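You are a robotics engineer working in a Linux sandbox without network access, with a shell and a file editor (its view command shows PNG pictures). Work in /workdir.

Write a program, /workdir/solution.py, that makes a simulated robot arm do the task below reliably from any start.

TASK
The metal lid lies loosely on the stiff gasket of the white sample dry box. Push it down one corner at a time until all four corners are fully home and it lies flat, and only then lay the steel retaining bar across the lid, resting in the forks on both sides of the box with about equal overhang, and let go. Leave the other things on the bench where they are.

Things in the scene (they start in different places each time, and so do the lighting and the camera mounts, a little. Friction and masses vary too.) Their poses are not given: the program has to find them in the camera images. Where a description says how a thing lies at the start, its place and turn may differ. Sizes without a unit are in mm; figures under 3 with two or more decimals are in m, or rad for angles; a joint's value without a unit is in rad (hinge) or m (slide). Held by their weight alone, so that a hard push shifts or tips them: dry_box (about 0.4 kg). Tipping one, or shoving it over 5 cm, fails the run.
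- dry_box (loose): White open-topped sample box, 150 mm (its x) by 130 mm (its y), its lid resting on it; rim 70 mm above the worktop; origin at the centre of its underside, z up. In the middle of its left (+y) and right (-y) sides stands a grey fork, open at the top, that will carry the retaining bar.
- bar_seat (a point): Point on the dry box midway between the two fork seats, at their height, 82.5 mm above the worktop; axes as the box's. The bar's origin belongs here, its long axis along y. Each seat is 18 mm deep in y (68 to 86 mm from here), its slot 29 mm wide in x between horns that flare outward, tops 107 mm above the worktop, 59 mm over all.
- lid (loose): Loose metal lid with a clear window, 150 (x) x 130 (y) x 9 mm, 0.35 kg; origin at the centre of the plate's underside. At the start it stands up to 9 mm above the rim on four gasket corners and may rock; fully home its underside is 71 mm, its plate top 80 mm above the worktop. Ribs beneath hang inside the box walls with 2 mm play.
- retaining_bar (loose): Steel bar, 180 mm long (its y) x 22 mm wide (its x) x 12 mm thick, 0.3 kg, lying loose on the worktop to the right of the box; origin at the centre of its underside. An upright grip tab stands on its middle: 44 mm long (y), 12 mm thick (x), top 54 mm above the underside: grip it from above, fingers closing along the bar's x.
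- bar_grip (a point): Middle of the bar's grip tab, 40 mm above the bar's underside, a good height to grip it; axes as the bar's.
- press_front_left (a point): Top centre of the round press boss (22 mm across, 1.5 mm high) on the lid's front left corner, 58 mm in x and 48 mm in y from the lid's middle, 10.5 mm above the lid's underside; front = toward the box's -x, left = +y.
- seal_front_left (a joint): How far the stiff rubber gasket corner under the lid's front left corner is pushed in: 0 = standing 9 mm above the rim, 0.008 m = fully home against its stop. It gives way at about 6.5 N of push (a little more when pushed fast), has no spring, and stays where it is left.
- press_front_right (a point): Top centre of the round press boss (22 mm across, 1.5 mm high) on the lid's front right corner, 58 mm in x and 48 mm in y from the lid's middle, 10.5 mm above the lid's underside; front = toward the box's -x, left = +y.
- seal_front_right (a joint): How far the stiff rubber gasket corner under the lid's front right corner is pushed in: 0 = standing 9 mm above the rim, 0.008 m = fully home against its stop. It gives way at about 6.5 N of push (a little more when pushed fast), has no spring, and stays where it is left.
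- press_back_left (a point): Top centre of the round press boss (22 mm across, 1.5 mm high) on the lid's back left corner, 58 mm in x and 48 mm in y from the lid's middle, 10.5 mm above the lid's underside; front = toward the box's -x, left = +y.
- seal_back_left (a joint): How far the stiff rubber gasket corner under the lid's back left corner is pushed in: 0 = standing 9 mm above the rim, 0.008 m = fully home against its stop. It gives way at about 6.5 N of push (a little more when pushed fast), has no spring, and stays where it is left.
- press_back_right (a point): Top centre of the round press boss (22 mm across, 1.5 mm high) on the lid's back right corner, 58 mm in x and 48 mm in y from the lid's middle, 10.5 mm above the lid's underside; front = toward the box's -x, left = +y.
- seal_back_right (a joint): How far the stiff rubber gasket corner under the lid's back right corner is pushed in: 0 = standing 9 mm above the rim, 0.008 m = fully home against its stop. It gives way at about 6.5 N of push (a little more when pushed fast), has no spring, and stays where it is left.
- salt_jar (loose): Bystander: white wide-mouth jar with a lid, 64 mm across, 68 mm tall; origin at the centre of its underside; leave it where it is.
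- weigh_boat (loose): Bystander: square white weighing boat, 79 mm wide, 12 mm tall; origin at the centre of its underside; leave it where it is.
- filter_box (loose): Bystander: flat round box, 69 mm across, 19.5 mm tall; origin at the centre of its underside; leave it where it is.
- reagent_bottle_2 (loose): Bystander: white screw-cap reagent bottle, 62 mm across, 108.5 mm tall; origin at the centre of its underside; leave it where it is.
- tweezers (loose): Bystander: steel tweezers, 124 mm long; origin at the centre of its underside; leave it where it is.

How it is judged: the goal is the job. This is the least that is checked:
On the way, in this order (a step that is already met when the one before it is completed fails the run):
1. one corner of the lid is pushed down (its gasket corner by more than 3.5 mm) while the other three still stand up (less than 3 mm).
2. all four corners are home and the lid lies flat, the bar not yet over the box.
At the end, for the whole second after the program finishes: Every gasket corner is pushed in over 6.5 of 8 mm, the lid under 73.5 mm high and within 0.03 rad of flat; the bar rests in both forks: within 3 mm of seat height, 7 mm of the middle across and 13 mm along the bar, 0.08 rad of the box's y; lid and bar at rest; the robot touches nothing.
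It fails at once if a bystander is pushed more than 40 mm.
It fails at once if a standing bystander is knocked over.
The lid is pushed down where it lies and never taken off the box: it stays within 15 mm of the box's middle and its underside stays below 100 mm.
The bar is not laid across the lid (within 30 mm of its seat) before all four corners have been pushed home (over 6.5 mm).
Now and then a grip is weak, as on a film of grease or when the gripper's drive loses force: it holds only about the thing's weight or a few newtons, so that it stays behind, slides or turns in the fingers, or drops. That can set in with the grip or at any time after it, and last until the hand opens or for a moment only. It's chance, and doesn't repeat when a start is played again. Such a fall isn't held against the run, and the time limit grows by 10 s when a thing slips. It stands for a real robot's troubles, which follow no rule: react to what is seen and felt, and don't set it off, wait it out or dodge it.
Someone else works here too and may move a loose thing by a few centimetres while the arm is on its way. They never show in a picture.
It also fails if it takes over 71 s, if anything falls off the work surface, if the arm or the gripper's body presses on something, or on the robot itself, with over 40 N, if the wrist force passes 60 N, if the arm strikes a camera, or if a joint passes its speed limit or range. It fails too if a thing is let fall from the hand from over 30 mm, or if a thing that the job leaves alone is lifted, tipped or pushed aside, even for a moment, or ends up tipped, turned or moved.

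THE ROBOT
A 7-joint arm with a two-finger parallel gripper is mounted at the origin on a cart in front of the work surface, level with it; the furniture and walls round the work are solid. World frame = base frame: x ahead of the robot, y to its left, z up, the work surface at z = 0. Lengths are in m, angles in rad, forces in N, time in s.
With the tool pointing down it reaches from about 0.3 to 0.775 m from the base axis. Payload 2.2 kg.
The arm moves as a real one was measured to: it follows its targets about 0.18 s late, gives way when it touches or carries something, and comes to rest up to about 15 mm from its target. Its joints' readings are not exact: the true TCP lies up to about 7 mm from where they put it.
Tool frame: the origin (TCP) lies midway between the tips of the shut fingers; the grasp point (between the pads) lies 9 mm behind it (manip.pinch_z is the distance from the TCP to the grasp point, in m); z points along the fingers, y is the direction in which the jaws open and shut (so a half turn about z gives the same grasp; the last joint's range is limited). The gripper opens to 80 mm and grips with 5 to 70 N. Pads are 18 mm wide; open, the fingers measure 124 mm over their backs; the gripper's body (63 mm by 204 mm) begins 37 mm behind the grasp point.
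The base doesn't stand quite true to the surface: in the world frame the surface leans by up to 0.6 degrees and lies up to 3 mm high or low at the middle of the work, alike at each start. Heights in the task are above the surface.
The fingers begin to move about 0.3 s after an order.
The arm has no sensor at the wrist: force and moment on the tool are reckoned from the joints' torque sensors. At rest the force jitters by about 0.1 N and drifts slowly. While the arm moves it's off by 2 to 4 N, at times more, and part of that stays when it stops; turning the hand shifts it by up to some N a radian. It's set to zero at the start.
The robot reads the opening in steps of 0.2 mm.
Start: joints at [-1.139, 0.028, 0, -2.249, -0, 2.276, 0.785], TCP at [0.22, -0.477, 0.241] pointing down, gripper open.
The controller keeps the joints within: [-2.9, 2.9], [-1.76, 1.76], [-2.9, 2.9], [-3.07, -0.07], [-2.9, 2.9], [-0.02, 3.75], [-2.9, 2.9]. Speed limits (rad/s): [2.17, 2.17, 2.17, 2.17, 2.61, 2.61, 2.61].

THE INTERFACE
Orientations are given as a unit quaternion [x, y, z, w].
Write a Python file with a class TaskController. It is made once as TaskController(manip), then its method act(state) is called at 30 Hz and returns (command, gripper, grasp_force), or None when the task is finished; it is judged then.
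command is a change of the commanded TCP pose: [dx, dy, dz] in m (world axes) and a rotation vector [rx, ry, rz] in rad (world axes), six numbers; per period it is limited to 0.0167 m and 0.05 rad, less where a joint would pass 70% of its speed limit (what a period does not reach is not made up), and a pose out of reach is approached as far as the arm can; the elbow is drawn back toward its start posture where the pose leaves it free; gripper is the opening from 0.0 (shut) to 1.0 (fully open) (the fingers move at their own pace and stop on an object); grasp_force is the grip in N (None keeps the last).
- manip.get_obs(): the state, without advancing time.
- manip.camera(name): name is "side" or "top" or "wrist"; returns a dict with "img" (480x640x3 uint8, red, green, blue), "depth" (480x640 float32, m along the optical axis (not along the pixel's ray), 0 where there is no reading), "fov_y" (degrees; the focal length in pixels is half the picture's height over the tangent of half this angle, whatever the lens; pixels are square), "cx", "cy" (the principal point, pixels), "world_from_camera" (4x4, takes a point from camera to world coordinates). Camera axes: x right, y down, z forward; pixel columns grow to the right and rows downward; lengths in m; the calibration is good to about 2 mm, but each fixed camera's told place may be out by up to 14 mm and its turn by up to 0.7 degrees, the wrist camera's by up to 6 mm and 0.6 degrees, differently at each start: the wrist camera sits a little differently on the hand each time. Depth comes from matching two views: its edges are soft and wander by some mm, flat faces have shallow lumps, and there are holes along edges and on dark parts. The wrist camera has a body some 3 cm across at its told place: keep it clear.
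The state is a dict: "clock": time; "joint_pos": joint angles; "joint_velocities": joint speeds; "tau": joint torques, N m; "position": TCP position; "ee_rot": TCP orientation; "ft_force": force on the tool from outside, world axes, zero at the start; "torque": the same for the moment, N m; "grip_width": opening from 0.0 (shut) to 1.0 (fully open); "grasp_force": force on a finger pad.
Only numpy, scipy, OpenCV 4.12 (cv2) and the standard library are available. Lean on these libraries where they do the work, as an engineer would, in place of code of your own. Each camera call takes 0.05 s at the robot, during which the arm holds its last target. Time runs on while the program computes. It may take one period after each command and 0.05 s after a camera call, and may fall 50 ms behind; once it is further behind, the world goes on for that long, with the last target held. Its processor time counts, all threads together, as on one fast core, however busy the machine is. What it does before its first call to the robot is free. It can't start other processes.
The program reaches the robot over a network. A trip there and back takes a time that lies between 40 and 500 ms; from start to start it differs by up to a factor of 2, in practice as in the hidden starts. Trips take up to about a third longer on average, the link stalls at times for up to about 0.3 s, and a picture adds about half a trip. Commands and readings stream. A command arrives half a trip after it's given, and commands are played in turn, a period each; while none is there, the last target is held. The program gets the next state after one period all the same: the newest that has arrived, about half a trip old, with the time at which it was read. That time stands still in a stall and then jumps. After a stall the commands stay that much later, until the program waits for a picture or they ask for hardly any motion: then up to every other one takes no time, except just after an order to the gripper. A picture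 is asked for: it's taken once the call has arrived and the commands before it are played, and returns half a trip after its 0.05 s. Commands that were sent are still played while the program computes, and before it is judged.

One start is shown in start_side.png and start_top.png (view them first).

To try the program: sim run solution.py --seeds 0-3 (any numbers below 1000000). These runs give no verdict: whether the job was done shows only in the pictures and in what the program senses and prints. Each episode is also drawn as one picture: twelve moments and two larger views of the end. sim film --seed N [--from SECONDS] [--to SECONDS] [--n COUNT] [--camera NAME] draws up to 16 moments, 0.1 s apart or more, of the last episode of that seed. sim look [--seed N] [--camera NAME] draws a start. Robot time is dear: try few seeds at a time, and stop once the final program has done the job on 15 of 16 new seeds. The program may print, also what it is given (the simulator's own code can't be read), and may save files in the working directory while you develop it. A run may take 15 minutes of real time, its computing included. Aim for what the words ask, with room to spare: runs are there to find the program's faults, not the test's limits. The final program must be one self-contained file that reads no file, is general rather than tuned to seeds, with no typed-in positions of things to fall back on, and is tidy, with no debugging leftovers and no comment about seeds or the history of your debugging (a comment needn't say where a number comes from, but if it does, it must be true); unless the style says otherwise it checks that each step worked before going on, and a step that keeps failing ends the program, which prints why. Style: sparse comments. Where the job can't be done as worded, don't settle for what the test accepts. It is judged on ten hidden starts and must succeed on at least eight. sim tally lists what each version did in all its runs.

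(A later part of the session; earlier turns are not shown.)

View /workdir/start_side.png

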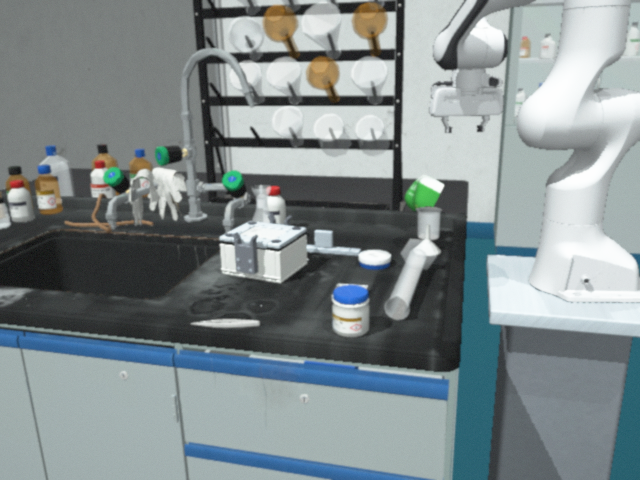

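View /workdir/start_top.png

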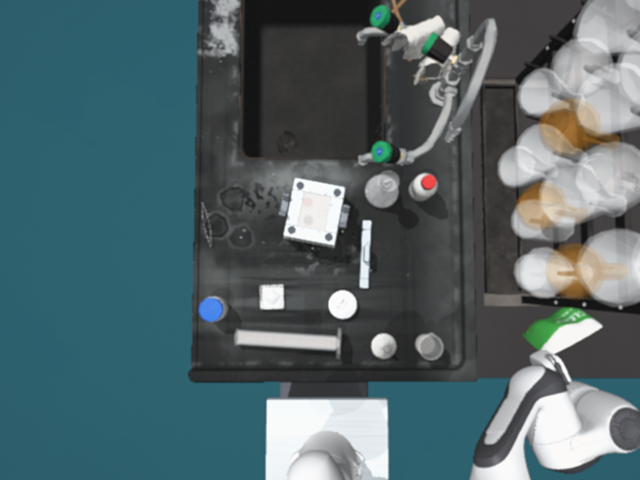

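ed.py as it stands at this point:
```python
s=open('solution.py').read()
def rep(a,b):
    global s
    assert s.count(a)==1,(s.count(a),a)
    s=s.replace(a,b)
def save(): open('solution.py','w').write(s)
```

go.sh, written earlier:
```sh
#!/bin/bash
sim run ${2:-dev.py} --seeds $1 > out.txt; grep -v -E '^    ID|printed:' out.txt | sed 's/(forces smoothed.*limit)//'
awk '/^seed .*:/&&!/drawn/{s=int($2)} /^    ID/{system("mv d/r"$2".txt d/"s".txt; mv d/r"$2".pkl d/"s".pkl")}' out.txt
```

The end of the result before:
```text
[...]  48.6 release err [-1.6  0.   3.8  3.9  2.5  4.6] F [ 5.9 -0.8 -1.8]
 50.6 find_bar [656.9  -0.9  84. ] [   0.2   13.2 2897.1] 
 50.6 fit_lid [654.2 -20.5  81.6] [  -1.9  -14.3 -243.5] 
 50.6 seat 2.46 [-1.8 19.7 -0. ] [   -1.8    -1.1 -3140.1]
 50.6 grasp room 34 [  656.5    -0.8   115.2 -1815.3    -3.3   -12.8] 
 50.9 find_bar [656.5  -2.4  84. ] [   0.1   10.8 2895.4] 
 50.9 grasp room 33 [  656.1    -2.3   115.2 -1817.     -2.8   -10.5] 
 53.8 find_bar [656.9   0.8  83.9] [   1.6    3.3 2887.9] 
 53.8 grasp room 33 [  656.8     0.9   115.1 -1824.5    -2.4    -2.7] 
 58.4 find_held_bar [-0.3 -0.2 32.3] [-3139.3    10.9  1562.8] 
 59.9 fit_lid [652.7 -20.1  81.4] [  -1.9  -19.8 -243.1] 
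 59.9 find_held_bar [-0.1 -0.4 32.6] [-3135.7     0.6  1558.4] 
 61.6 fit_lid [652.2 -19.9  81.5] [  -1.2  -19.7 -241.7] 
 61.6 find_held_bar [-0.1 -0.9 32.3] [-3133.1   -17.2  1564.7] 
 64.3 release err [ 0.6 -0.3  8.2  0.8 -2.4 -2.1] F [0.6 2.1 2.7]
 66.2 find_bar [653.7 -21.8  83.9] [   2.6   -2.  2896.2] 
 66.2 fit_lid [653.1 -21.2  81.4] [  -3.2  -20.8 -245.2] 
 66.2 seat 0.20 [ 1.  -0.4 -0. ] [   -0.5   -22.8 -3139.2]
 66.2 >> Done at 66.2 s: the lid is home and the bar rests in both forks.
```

```bash
cd /workdir; python3 -m pyflakes solution.py 2>&1 | head; awk 'length>120{print FILENAME": "FNR": "length}' solution.py; for n in $(grep -oP '^(def |    def )\K\w+|^[A-Z_]+(?= =)' solution.py); do c=$(grep -cw $n solution.py); [ $c -lt 2 ] && echo unused $n; done; sed -n '1,60p' solution.py; sed -n '/    def press(self/,$p' solution.py
```

```text
unused act
"""Press the dry box's lid home corner by corner, then lay the retaining bar in its forks."""
from collections import deque
from itertools import product

import cv2
import numpy as np
from scipy.optimize import least_squares
from scipy.spatial.transform import Rotation

DT = 1 / 30
LID_HALF = np.array([0.075, 0.065])
LID_HOME = 0.080
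BOSS_HEIGHT = 0.0015
CORNERS = np.array([(-1, 1), (1, 1), (1, -1), (-1, -1)])
BOSSES = CORNERS * [0.058, 0.048]
SEAT_HEIGHT = 0.0825
FORK_Y = 0.077
HORN_TOP = 0.107
OVER_HORNS = HORN_TOP - SEAT_HEIGHT + 0.008
BAR_TOP = 0.012
TAB_TOP = 0.054
GRIP_HEIGHT = 0.040
GRIP_FORCE = 60.0
SWIVEL_FORCE = 5.0
PRESS_FORCE = 15.0
PAD_FRONT, PAD_BACK = 0.0088, -0.0185

# Solids are lists of (centre, half size): the bar in its own frame, the hand in the tool frame.
BAR = [((0, 0, 0.006), (0.011, 0.090, 0.006)), ((0, 0, 0.027), (0.006, 0.022, 0.027))]
HAND = [((0, 0, -0.096), (0.032, 0.102, 0.050)),
        ((0, 0, -0.230), (0.050, 0.050, 0.120)),
        ((0.060, 0.0205, -0.108), (0.038, 0.022, 0.035)),
        ((0.060, 0, -0.150), (0.030, 0.030, 0.030))]
FINGERS = [((0, 0, -0.025), (0.011, 0.054, 0.025)), ((0, 0, -0.035), (0.011, 0.063, 0.015))]
SHUT_HAND = [(HAND, np.eye(4))]
OPEN_HAND = [(HAND + FINGERS, np.eye(4))]

# An arm pose is the vector (x, y, z, yaw, tilt about x, tilt about y), yaw not wrapped.
ALL_AXES = np.ones(6)
LEVEL_AXES = np.array([1, 1, 0, 1, 1, 1.0])
NO_AXES = np.zeros(6)
UP = np.array([0, 0, 1, 0, 0, 0.0])
POINT_DOWN = Rotation.from_euler("x", np.pi)


class Failure(Exception):
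    """The job cannot go on."""


class Setback(Exception):
    """This attempt went wrong, but another may work."""


def wrap(angle, period=2 * np.pi):
    return (angle + period / 2) % period - period / 2


def frame(position=(0, 0, 0), rotvec=(0, 0, 0)):
    T = np.eye(4)
    T[:3, :3] = Rotation.from_rotvec(rotvec).as_matrix()
    def press(self, corner):
        arm = self.arm
        for _ in range(3):
            home = self.press_pose(corner)
            yield from self.go_over(home + 0.037 * UP, SHUT_HAND)
            yield from arm.arrive()
            boss = find_boss(self.look(), self.boss(corner))
            if boss is None:
                yield from self.go_over(self.box_viewpoint(0.2), SHUT_HAND)
                yield from self.view_box()
                continue
            self.lid = frame([*(boss - self.boss(corner))[:2], 0]) @ self.lid
            if np.linalg.norm(boss[:2] - home[:2]) < 0.01:
                break
        else:
            raise Failure("cannot line up over a corner of the lid")
        home[:3] = *boss[:2], plane_z(self.table, boss) + LID_HOME + BOSS_HEIGHT
        yield from arm.creep(at_height(home, boss[2] + 0.007), 0.45, LEVEL_AXES)
        yield from arm.hold(arm.lag * DT, LEVEL_AXES)
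        yield from arm.settle(0.0025, timeout=0.8, axes=LEVEL_AXES)
        idle = arm.lift_force()
        # The arm is a soft spring that also bends outward under load, so aim below and a little inward.
        push = np.r_[-0.28 * home[:2] / np.linalg.norm(home[:2]), -1, 0, 0, 0]
        yield from arm.creep(home + (0.033 + arm.trim[2]) * push, 1.0, force_limit=idle + 24)
        for _ in range(3):
            yield from arm.rest()
            if arm.lift_force() - idle > PRESS_FORCE:
                break
            yield from arm.creep(arm.reference + 0.007 * push, 0.2)
        yield from arm.creep(home + 0.01 * UP, 0.35)

    def seat(self):
        return self.lid @ self.forks @ frame([0, 0, SEAT_HEIGHT - LID_HOME])

    def seat_error(self, bar):
        """How far the bar is from lying in both forks; under 1 counts as seated."""
        ends = to_local(self.seat(), to_world(bar, [(0, -FORK_Y, 0), (0, FORK_Y, 0)]))
        return max(np.abs(ends[:, 0]).max() / 0.006, abs(ends[:, 1].mean()) / 0.008, np.abs(ends[:, 2]).max() / 0.002)

    def lay_bar(self):
        arm = self.arm
        for _ in range(6):
            try:
                grasp = yield from self.reach_for_bar()
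                lift = self.pick_up if is_upright(self.bar) else self.swing_up
                held = yield from lift(grasp)
                yield from self.place(held)
            except Setback as reason:
                print(f"At {arm.state['clock']:.1f} s: {reason}.")
            arm.watch, arm.gripper, arm.grip_force = None, 1.0, GRIP_FORCE
            yield from self.find_released_bar()
            if self.seat_error(self.bar) < 1:
                return
        raise Failure("the bar could not be laid in the forks")

    def find_released_bar(self):
        arm = self.arm
        here, last_seen = arm.pose(), self.bar[:2, 3]
        yield from arm.travel(np.r_[here[:2], max(arm.reference[2], 0.2), here[3], 0, 0])
        for spot in (None, (here[:2] + last_seen) / 2, last_seen, self.lid[:2, 3]):
            if spot is not None:
                yield from self.go_over(np.r_[spot, 0.28, np.clip(here[3], -1.4, 2.8), 0, 0], OPEN_HAND)
            yield from arm.stop_to_look()
            view = self.look()
            bar = find_bar(view, to_world(view.tool, [-0.04, 0, 0]), radius=0.24)
            if bar is not None:
                self.bar = bar
                if np.linalg.norm(view.tool[:2, 3] - self.lid[:2, 3]) < 0.1:
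                    lid = fit_lid(view, self.lid)
                    self.lid = self.lid if lid is None else lid
                return
        raise Failure("the bar is nowhere to be found")

    def fallen_tab(self):
        """Where to grip a bar that lies on its side, x pointing toward the tip of its tab."""
        toward_tip = np.arctan2(self.bar[1, 2], self.bar[0, 2])
        height = self.bar[2, 3] - plane_z(self.table, self.bar[:3, 3])
        return frame_on(self.table, to_world(self.bar, [0, 0, GRIP_HEIGHT + 0.003]), toward_tip, height)

    def grasp_pose(self):
        """Grip across the tab if the hand fits there, else on the tab's ends; lean the hand if that helps."""
        obstacles = off_bar(self.obstacles(), self.bar)
        obstacles = obstacles[np.hypot(*(obstacles[:, :2] - self.bar[:2, 3]).T) < 0.2]
        if is_upright(self.bar):
            tab = self.bar @ frame([0, 0, GRIP_HEIGHT])
            grips = product(range(4), (0, -0.25, 0.25))
        else:
            tab = self.fallen_tab()
            grips = [(0, 0), (2, 0)]
        options = []
        for quarter, lean in grips:
            tool = tab @ frame(rotvec=[0, 0, quarter * np.pi / 2]) @ frame(rotvec=[np.pi, 0, 0])
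            tool = tool @ frame(rotvec=[0, lean, 0]) @ frame([0, 0, self.manip.pinch_z])
            pose = arm_pose(tool, mid_yaw(tool[:2, 3]))
            if wrist_allows(pose):
                room = min(clearance(OPEN_HAND, pose + z * UP, obstacles) for z in (0, 0.04, 0.08))
                turn = np.linalg.norm(pose[3:] - self.arm.reference[3:])
                cost = 0.009 * (quarter % 2 == 0) + 0.005 * (lean != 0) + 0.0015 * turn + 0.003 * (turn > 0.15)
                options.append((min(room, 0.022) - cost, room, pose))
        return max(options, key=lambda option: option[0])[1:]

    def reach_for_bar(self):
        """Bring the open fingers round the tab; returns that pose."""
        arm = self.arm
        _, grasp = self.grasp_pose()
        if np.linalg.norm(grasp[:2] - arm.reference[:2]) > 0.08:
            yield from self.go_over(at_height(grasp, max(0.18, grasp[2] + 0.07)), OPEN_HAND)
            yield from arm.stop_to_look()
        for _ in range(5):
            view = self.look()
            bar = find_bar(view, self.bar[:2, 3])
            if bar is None:
                raise Setback("the bar is not where it was")
            self.bar = bar
            self.note_clutter(view)
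            room, grasp = self.grasp_pose()
            if room < 0.002:
                raise Failure("there is no room for the hand round the bar")
            hover = grasp + 0.04 * UP
            offset = np.abs(hover - arm.reference)
            if offset[:3].max() < 0.008 and offset[3:].max() < 0.1:
                break
            if offset[:2].max() < 0.015 and offset[3:].max() < 0.15:
                yield from arm.travel(at_height(hover, (hover[2] + 2 * arm.reference[2]) / 3), hover)
            else:
                yield from self.go_over(hover, OPEN_HAND)
            yield from arm.arrive()
        else:
            raise Setback("could not line up over the bar")
        if not (yield from arm.creep(grasp, 0.8, LEVEL_AXES, force_limit=arm.lift_force() + 10)):
            raise Setback("the hand met something on the way to the tab")
        yield from arm.settle(0.0015, timeout=1.2)
        if is_upright(self.bar):
            bar = refine_bar(self.look(), self.bar)
            if bar is None or np.linalg.norm(bar[:3, 3] - self.bar[:3, 3]) > 0.005:
                raise Setback("the bar was moved")
        return grasp

    def grip(self, force):
        """Close on the tab and from then on watch that it stays between the fingers."""
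        arm = self.arm
        width = 0.044 if abs(arm.tool()[:3, 1] @ self.bar[:3, 1]) > 0.7 else 0.012
        arm.gripper, arm.grip_force = 0.0, force
        for _ in range(60):
            yield arm.tick()
            if arm.state["grasp_force"] > 0.7 * force and arm.opening() < width + 0.002:
                break
        if abs(arm.opening() - width) > 0.004:
            yield from self.release()
            raise Setback("the fingers did not close on the tab")

        def still_holding():
            if arm.opening() < width - 0.005:
                raise Setback("the bar slipped out of the fingers")

        arm.watch = still_holding

    def pick_up(self, grasp):
        """Returns the lifted bar's frame in the tool frame."""
        arm = self.arm
        held = np.linalg.inv(arm.tool()) @ self.bar
        yield from self.grip(GRIP_FORCE)
        yield from arm.creep(grasp + 0.022 * UP, 0.45, LEVEL_AXES)
        yield from arm.hold(arm.lag * DT, LEVEL_AXES)
        lifted = find_held_bar(self.look(), held)
        slid = lifted is None or abs(lifted[2, 3] - held[2, 3]) > 0.004 or turn_between(lifted, held) > 0.15
        if slid or arm.state["grasp_force"] < 0.7 * GRIP_FORCE:
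            yield from self.put_back(grasp)
            raise Setback("the grip did not hold on lifting")
        return lifted

    def swing_up(self, grasp):
        """Lift a fallen bar in a light grip so that it swings down under the fingers, then grip it firmly."""
        arm = self.arm
        print(f"At {arm.state['clock']:.1f} s: the bar lies on its side; swinging it upright.")
        tab = self.fallen_tab()
        yield from self.grip(SWIVEL_FORCE)
        back = np.r_[-tab[:3, 0], 0, 0, 0]
        for angle in np.linspace(0, np.pi / 2, 40):
            arm.reference = grasp + 0.03 * (1 - np.cos(angle)) * back + 0.04 * np.sin(angle) * UP
            yield arm.tick()
        yield from arm.creep(arm.reference + 0.02 * UP, 0.4)
        yield from arm.rest()
        arm.grip_force = GRIP_FORCE
        yield from arm.hold(0.3)
        view = self.look()
        tab[:3, 3] = to_world(view.tool, [0, 0, -self.manip.pinch_z])
        hanging = tab @ frame(rotvec=[0, 0.2, 0]) @ frame([0, 0, -GRIP_HEIGHT - 0.003])
        held = find_held_bar(view, np.linalg.inv(view.tool) @ hanging)
        if held is None or (view.tool @ held)[2, 2] < np.cos(0.65):
            yield from self.put_back(grasp + 0.03 * UP)
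            raise Setback("the bar did not swing upright")
        return held

    def put_back(self, pose):
        yield from self.arm.creep(pose, 0.7, force_limit=self.arm.lift_force() + 10)
        yield from self.arm.rest()
        yield from self.release()

    def release(self):
        arm = self.arm
        arm.watch = None
        arm.gripper = 1.0
        target = arm.opening() + 0.016
        for _ in range(60):
            yield arm.tick()
            if arm.opening() > min(target, 0.075):
                return
        raise Failure("the gripper does not open")

    def seating_poses(self, held):
        tools = [self.seat() @ frame(rotvec=[0, 0, turn]) @ np.linalg.inv(held) for turn in (0, np.pi)]
        return [arm_pose(tool, mid_yaw(tool[:2, 3])) for tool in tools]

    def place(self, held):
        arm = self.arm

        def merit(pose):
            return min(clearance(SHUT_HAND, pose, self.clutter), 0.02) - 0.002 * abs(pose[3] - arm.reference[3])

        seated = max(filter(wrist_allows, self.seating_poses(held)), key=merit)
        yield from self.go_over(seated + (OVER_HORNS + 0.018) * UP, SHUT_HAND + [(BAR, held)], speed=0.3)
        yield from arm.arrive()
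        for tries_left in (2, 1, 0):
            seated, held = yield from self.line_up(held)
            if (yield from self.lower_into_forks(seated)) or not tries_left:
                break
            print(f"At {arm.state['clock']:.1f} s: the bar caught on a fork.")
            yield from arm.creep(seated + OVER_HORNS * UP, 0.7)
            yield from arm.rest()
        yield from self.release()

    def line_up(self, held):
        """Hold the bar just above the horns; returns the pose that seats it and its frame in the hand."""
        arm = self.arm
        for _ in range(6):
            view = self.look()
            lid = fit_lid(view, self.lid)
            if lid is None:
                yield from arm.travel(arm.reference + 0.02 * UP)
                yield from arm.rest()
                continue
            self.lid = lid
            now = find_held_bar(view, held)
            if now is None or turn_between(now, held) > 0.2:
                # In a light grip, a swung bar is levelled by the forks as it comes down on them.
                arm.grip_force = 10.0
            else:
                held = now
            seated = min(self.seating_poses(held), key=lambda pose: abs(pose[3] - arm.reference[3]))
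            hover = seated + OVER_HORNS * UP
            offset = np.abs(hover - arm.reference)
            if offset[:2].max() < 0.004 and offset[2] < 0.01 and offset[3:].max() < 0.06:
                return seated, held
            if offset[:2].max() > 0.012:
                yield from arm.creep(at_height(hover, max(hover[2], arm.reference[2])), 0.6)
            yield from arm.creep(hover, 0.5, LEVEL_AXES)
            yield from arm.settle(0.0015, timeout=1.0)
        raise Failure("cannot line the bar up over the forks")

    def lower_into_forks(self, seated):
        """Returns whether the bar went all the way down."""
        arm = self.arm
        limit = arm.lift_force() + 12
        if (yield from arm.creep(seated + 0.018 * UP, 0.6, LEVEL_AXES, limit)):
            yield from arm.hold(arm.lag * DT, LEVEL_AXES)
            yield from arm.settle(0.0012, timeout=1.0, axes=LEVEL_AXES)
            yield from arm.creep(seated - 0.009 * UP, 1.3, LEVEL_AXES, limit)
        yield from arm.hold(arm.lag * DT)
        for _ in range(25):
            if arm.pose()[2] < seated[2] + 0.002:
                return True
            yield arm.tick(LEVEL_AXES)
        return False
```

```bash
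cd /workdir; python3 - <<'E'
from ed import *
rep("""def wrap(angle, period=2 * np.pi):
    return (angle + period / 2) % period - period / 2""","""def wrap(angle):
    return (angle + np.pi) % (2 * np.pi) - np.pi""")
save()
E
sim run solution.py --seeds 200-207 | sed 's/(forces smoothed.*limit)//' | grep -v printed: | tee f1.txt
```

```text
seed 200: ran (45.58 s, 1.12 s of it while the program computed)
  peaks : {'wrist_N': 24.02, 'joint_speed': 0.51}
    Done at 44.1 s: the lid is home and the bar rests in both forks.
seed 201: ran (44.48 s, 1.06 s of it while the program computed)
  peaks : {'wrist_N': 27.23, 'joint_speed': 0.52}
    Done at 43.0 s: the lid is home and the bar rests in both forks.
seed 202: ran (43.58 s, 1.02 s of it while the program computed)
  peaks : {'wrist_N': 22.7, 'joint_speed': 0.49}
    Done at 42.1 s: the lid is home and the bar rests in both forks.
seed 203: ran (45.58 s, 1.07 s of it while the program computed)
  peaks : {'wrist_N': 24.39, 'joint_speed': 0.51}; upsets: ['retaining_bar was moved 23 mm at 28.5 s']
    Done at 44.1 s: the lid is home and the bar rests in both forks.
seed 204: ran (45.93 s, 1.36 s of it while the program computed)
  peaks : {'wrist_N': 25.0, 'joint_speed': 0.52}
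    Done at 44.4 s: the lid is home and the bar rests in both forks.
seed 205: ran (45.97 s, 1.06 s of it while the program computed)
  peaks : {'wrist_N': 23.87, 'joint_speed': 0.35}; upsets: ['retaining_bar was moved 21 mm at 16.3 s']
    Done at 44.5 s: the lid is home and the bar rests in both forks.
seed 206: ran (43.59 s, 1.12 s of it while the program computed)
  peaks : {'wrist_N': 23.3, 'joint_speed': 0.49}; upsets: ['retaining_bar was moved 22 mm at 26.6 s']
    Done at 42.1 s: the lid is home and the bar rests in both forks.
seed 207: ran (42.99 s, 1.08 s of it while the program computed)
  peaks : {'wrist_N': 26.01, 'joint_speed': 0.35}; upsets: ['retaining_bar was moved 16 mm at 11.6 s']
    Done at 41.5 s: the lid is home and the bar rests in both forks.
seed 200 drawn, picture: /workdir/pics/film_66_200.png
seed 201 drawn, picture: /workdir/pics/film_66_201.png
seed 202 drawn, picture: /workdir/pics/film_66_202.png
seed 203 drawn, picture: /workdir/pics/film_66_203.png
seed 204 drawn, picture: /workdir/pics/film_66_204.png
seed 205 drawn, picture: /workdir/pics/film_66_205.png
seed 206 drawn, picture: /workdir/pics/film_66_206.png
seed 207 drawn, picture: /workdir/pics/film_66_207.png
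8 run
```

```bash
cd /workdir; sim run solution.py --seeds 208-215 | sed 's/(forces smoothed.*limit)//' | grep -v -E 'printed:|drawn' | tee f2.txt; python3 -c "
import cv2,numpy as np,glob
o=[]
for s in range(200,216):
    im=cv2.imread(glob.glob(f'pics/film_*_{s}.png')[0])[675:]; t=cv2.resize(im[60:380,780:1060],(270,338)); im=np.hstack([cv2.resize(im[:,:600],(450,338))[:,40:420],t]); cv2.putText(im,str(s),(5,40),0,.8,(0,0,255),2); o.append(im)
o+=[o[0]*0]*2
cv2.imwrite('m.png',np.vstack([np.hstack(o[i:i+3]) for i in range(0,18,3)]))"; sim tally | tail -8
```

View /workdir/m.png

```text
seed 208: ran (45.09 s, 1.11 s of it while the program computed)
  peaks : {'wrist_N': 23.32, 'joint_speed': 0.48}
    Done at 43.5 s: the lid is home and the bar rests in both forks.
seed 209: ran (48.8 s, 1.0 s of it while the program computed)
  peaks : {'wrist_N': 26.69, 'joint_speed': 0.46}
    Done at 47.3 s: the lid is home and the bar rests in both forks.
seed 210: ran (45.32 s, 1.03 s of it while the program computed)
  peaks : {'wrist_N': 29.01, 'joint_speed': 0.52}; upsets: ['retaining_bar was moved 23 mm at 17.5 s']
    Done at 43.8 s: the lid is home and the bar rests in both forks.
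seed 211: ran (48.88 s, 1.88 s of it while the program computed)
  peaks : {'wrist_N': 29.73, 'joint_speed': 0.51}; upsets: ['retaining_bar was moved 22 mm at 17.1 s']
    Done at 47.4 s: the lid is home and the bar rests in both forks.
seed 212: ran (29.11 s, 0.53 s of it while the program computed)
  peaks : {'wrist_N': 23.05, 'joint_speed': 0.44}
    Stopped: cannot line up over a corner of the lid
seed 213: ran (46.63 s, 0.91 s of it while the program computed)
  peaks : {'wrist_N': 25.0, 'joint_speed': 0.52}
    Done at 45.1 s: the lid is home and the bar rests in both forks.
seed 214: ran (44.54 s, 0.94 s of it while the program computed)
  peaks : {'wrist_N': 24.37, 'joint_speed': 0.43}; upsets: ['retaining_bar was moved 24 mm at 25.5 s']
    Done at 43.0 s: the lid is home and the bar rests in both forks.
seed 215: ran (45.66 s, 1.18 s of it while the program computed)
  peaks : {'wrist_N': 24.17, 'joint_speed': 0.5}; upsets: ['retaining_bar was moved 25 mm at 21.4 s']
    Done at 44.1 s: the lid is home and the bar rests in both forks.
8 run
version 6, dev.py: 6 runs, on seeds 1,6-10; peak wrist force 27 N, highest fall 0 mm, largest shift of a thing to be left alone 0 mm
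version 7, drop.py: 6 runs, on seeds 12-17; peak wrist force 28 N, highest fall 130 mm, largest shift of a thing to be left alone 9 mm
version 8, tip.py: 3 runs, on seeds 3,8,11; peak wrist force 3 N, highest fall 0 mm, largest shift of a thing to be left alone 0 mm
version 9, tip.py: 6 runs, on seeds 2-3,6,8; peak wrist force 65 N, highest fall 0 mm, largest shift of a thing to be left alone 0 mm
version 10, tip.py: 3 runs, on seeds 2-3,8; peak wrist force 27 N, highest fall 0 mm, largest shift of a thing to be left alone 0 mm
version 11, dev.py: 8 runs, on seeds 100-107; peak wrist force 27 N, highest fall 0 mm, largest shift of a thing to be left alone 0 mm
version 12, inj.py: 3 runs, on seeds 2-4; peak wrist force 27 N, highest fall 55 mm, largest shift of a thing to be left alone 0 mm
version 13, solution.py as it stands: 16 runs, on seeds 200-215; peak wrist force 30 N, highest fall 0 mm, largest shift of a thing to be left alone 0 mm
```

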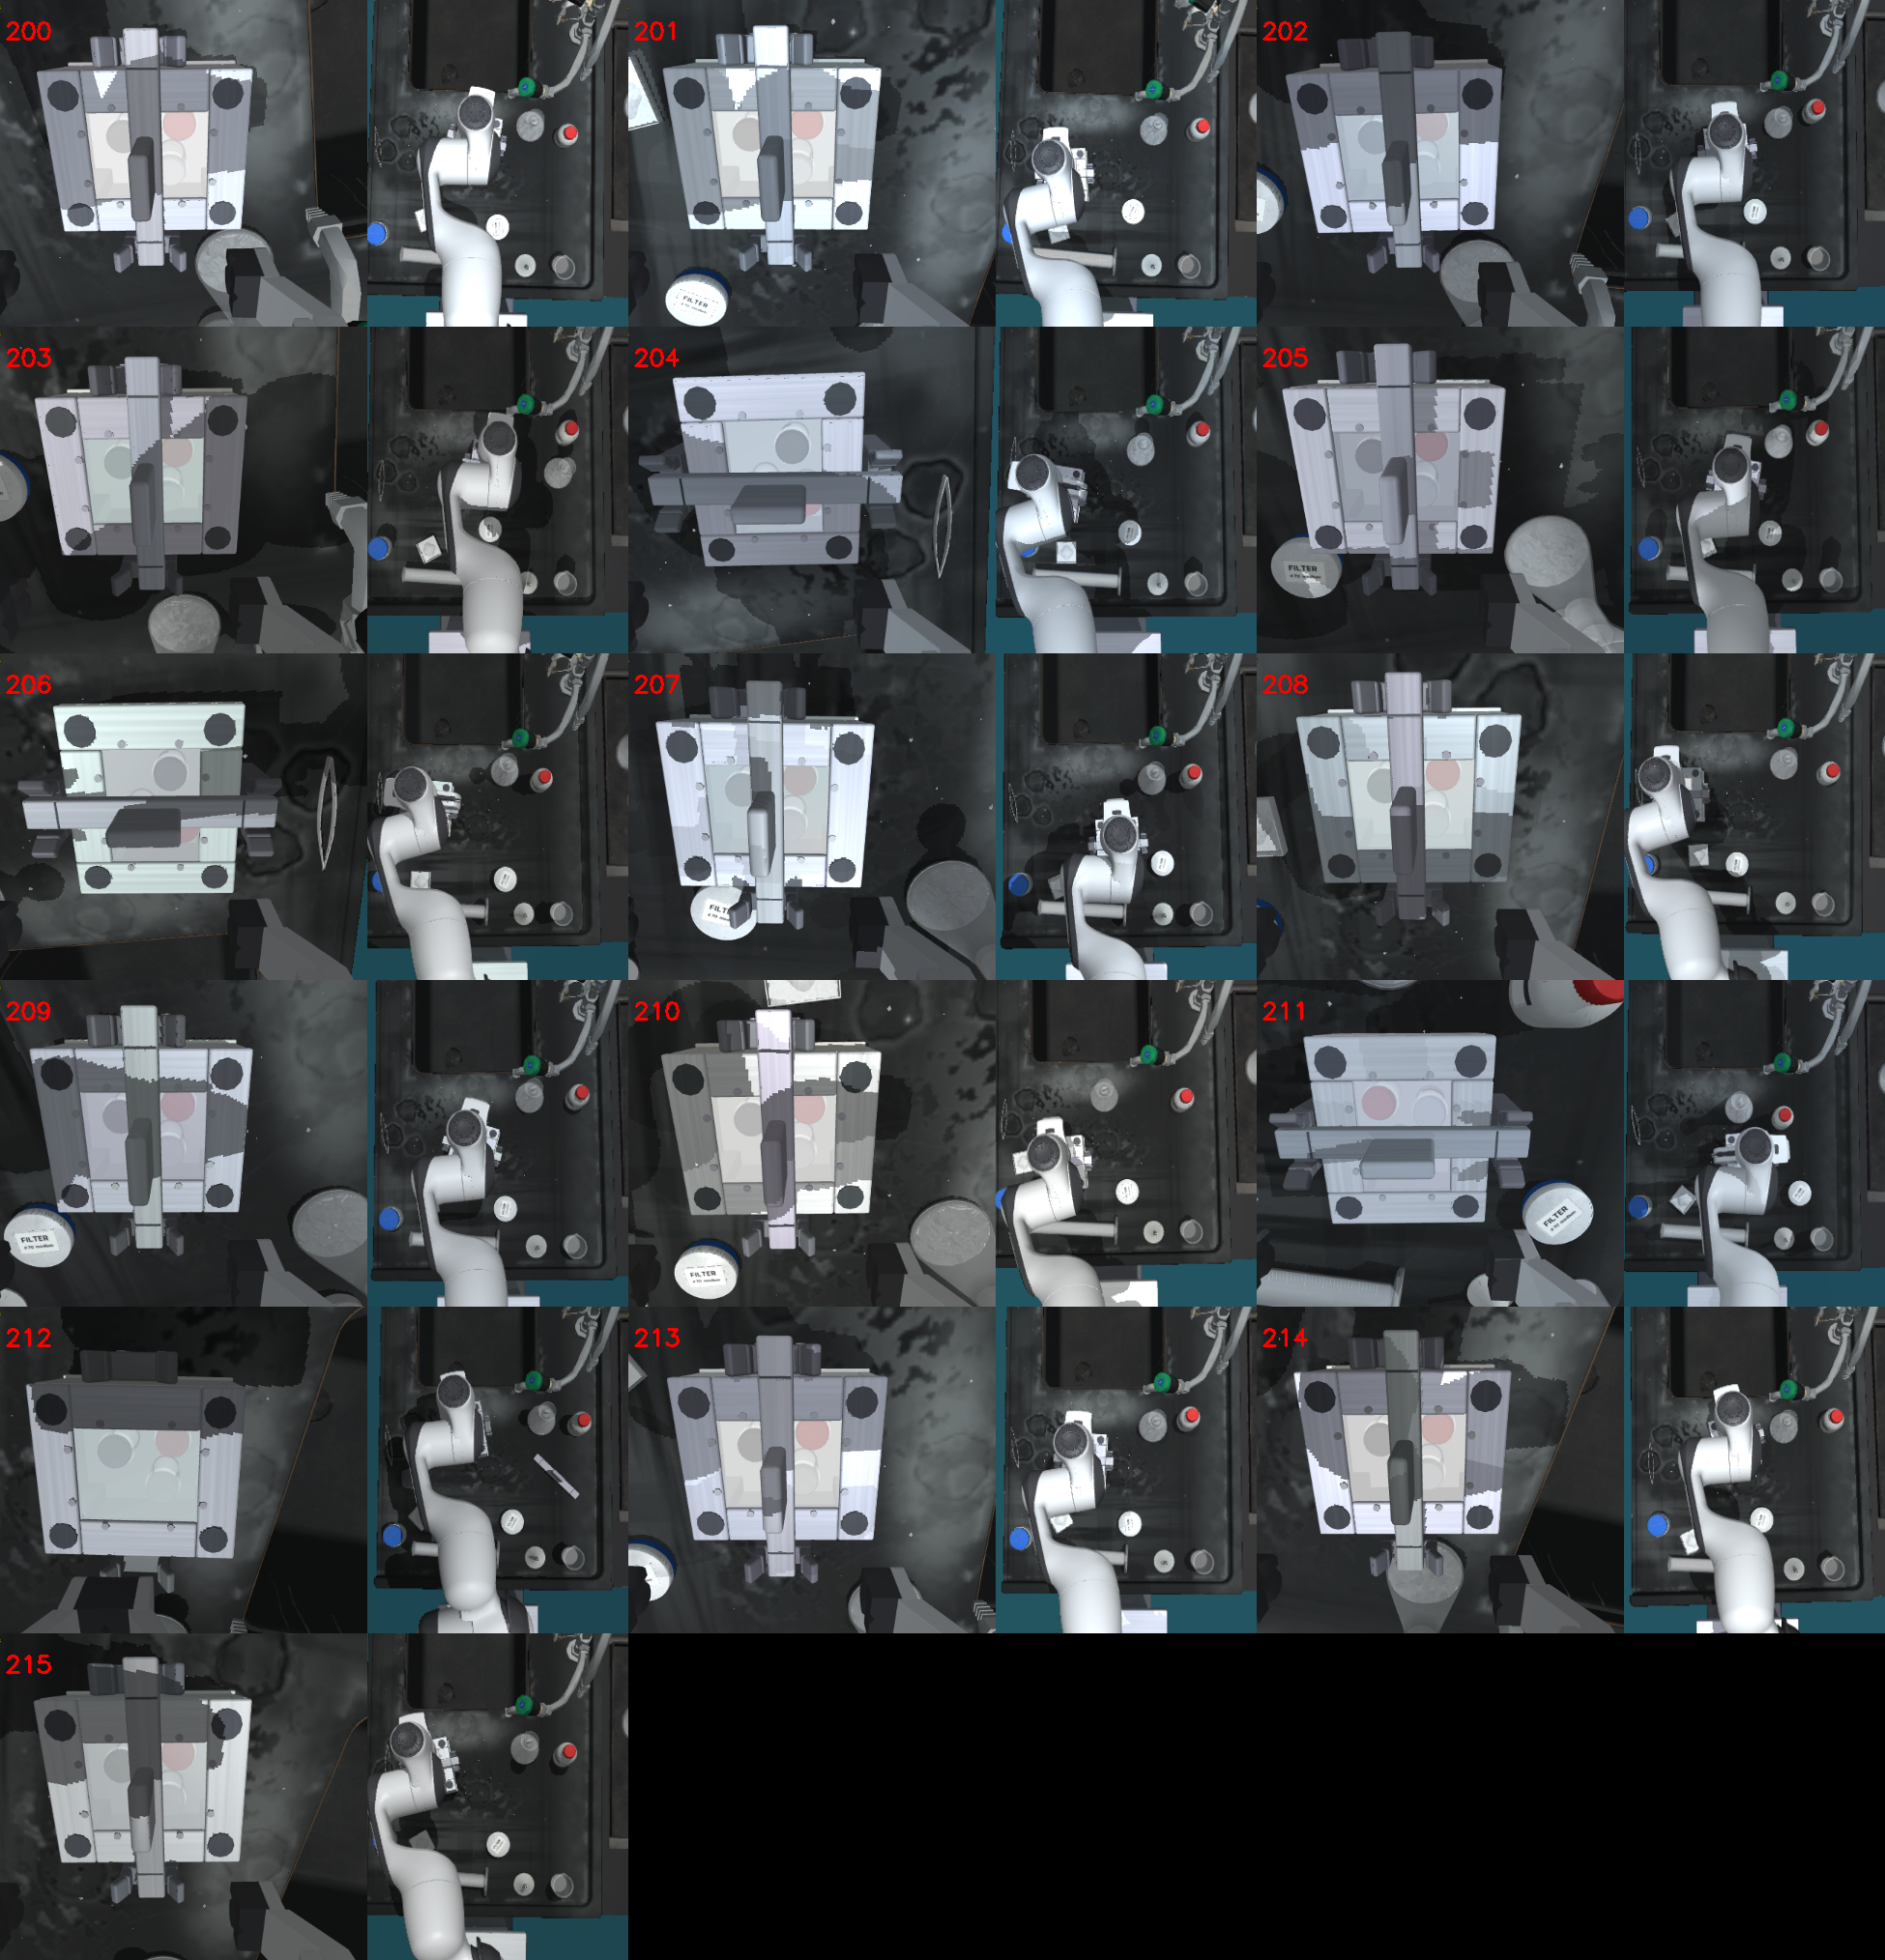

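```bash
cd /workdir; f=$(sim film --seed 212 --from 6 --to 28.5 --n 16 --camera wrist | awk '{print $2}'); cp $f m.png; mkdir -p scratch; mv p0.py p1.py per.py o.py f.py t?.py u.py ed.py rep.py plot.py sheet.py dev.py drop.py tip.py inj.py go.sh ids.txt out.txt f?.txt m?.png pl.png d scratch/; sim tally | tail -1
```

View /workdir/m.png

```text
version 13, solution.py as it stands: 16 runs, on seeds 200-215; peak wrist force 30 N, highest fall 0 mm, largest shift of a thing to be left alone 0 mm
```

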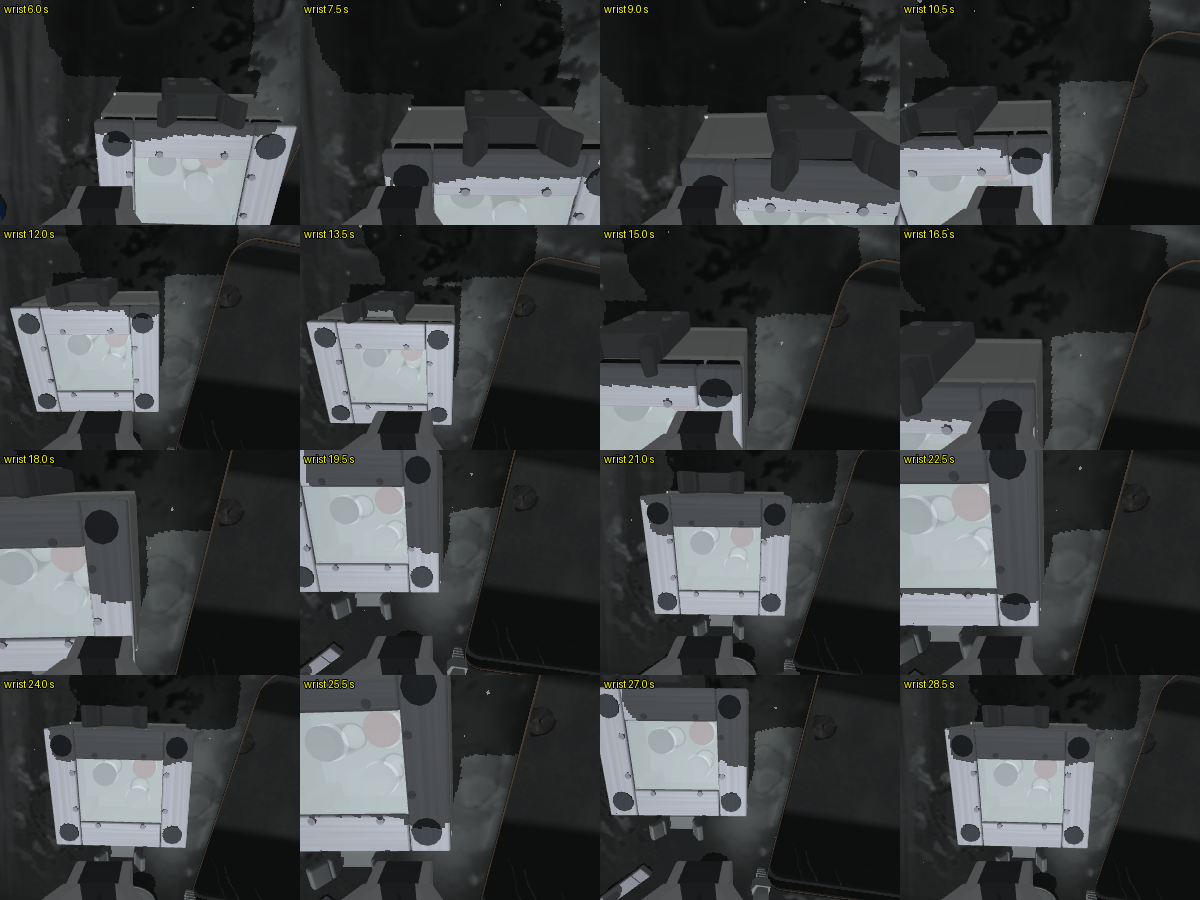

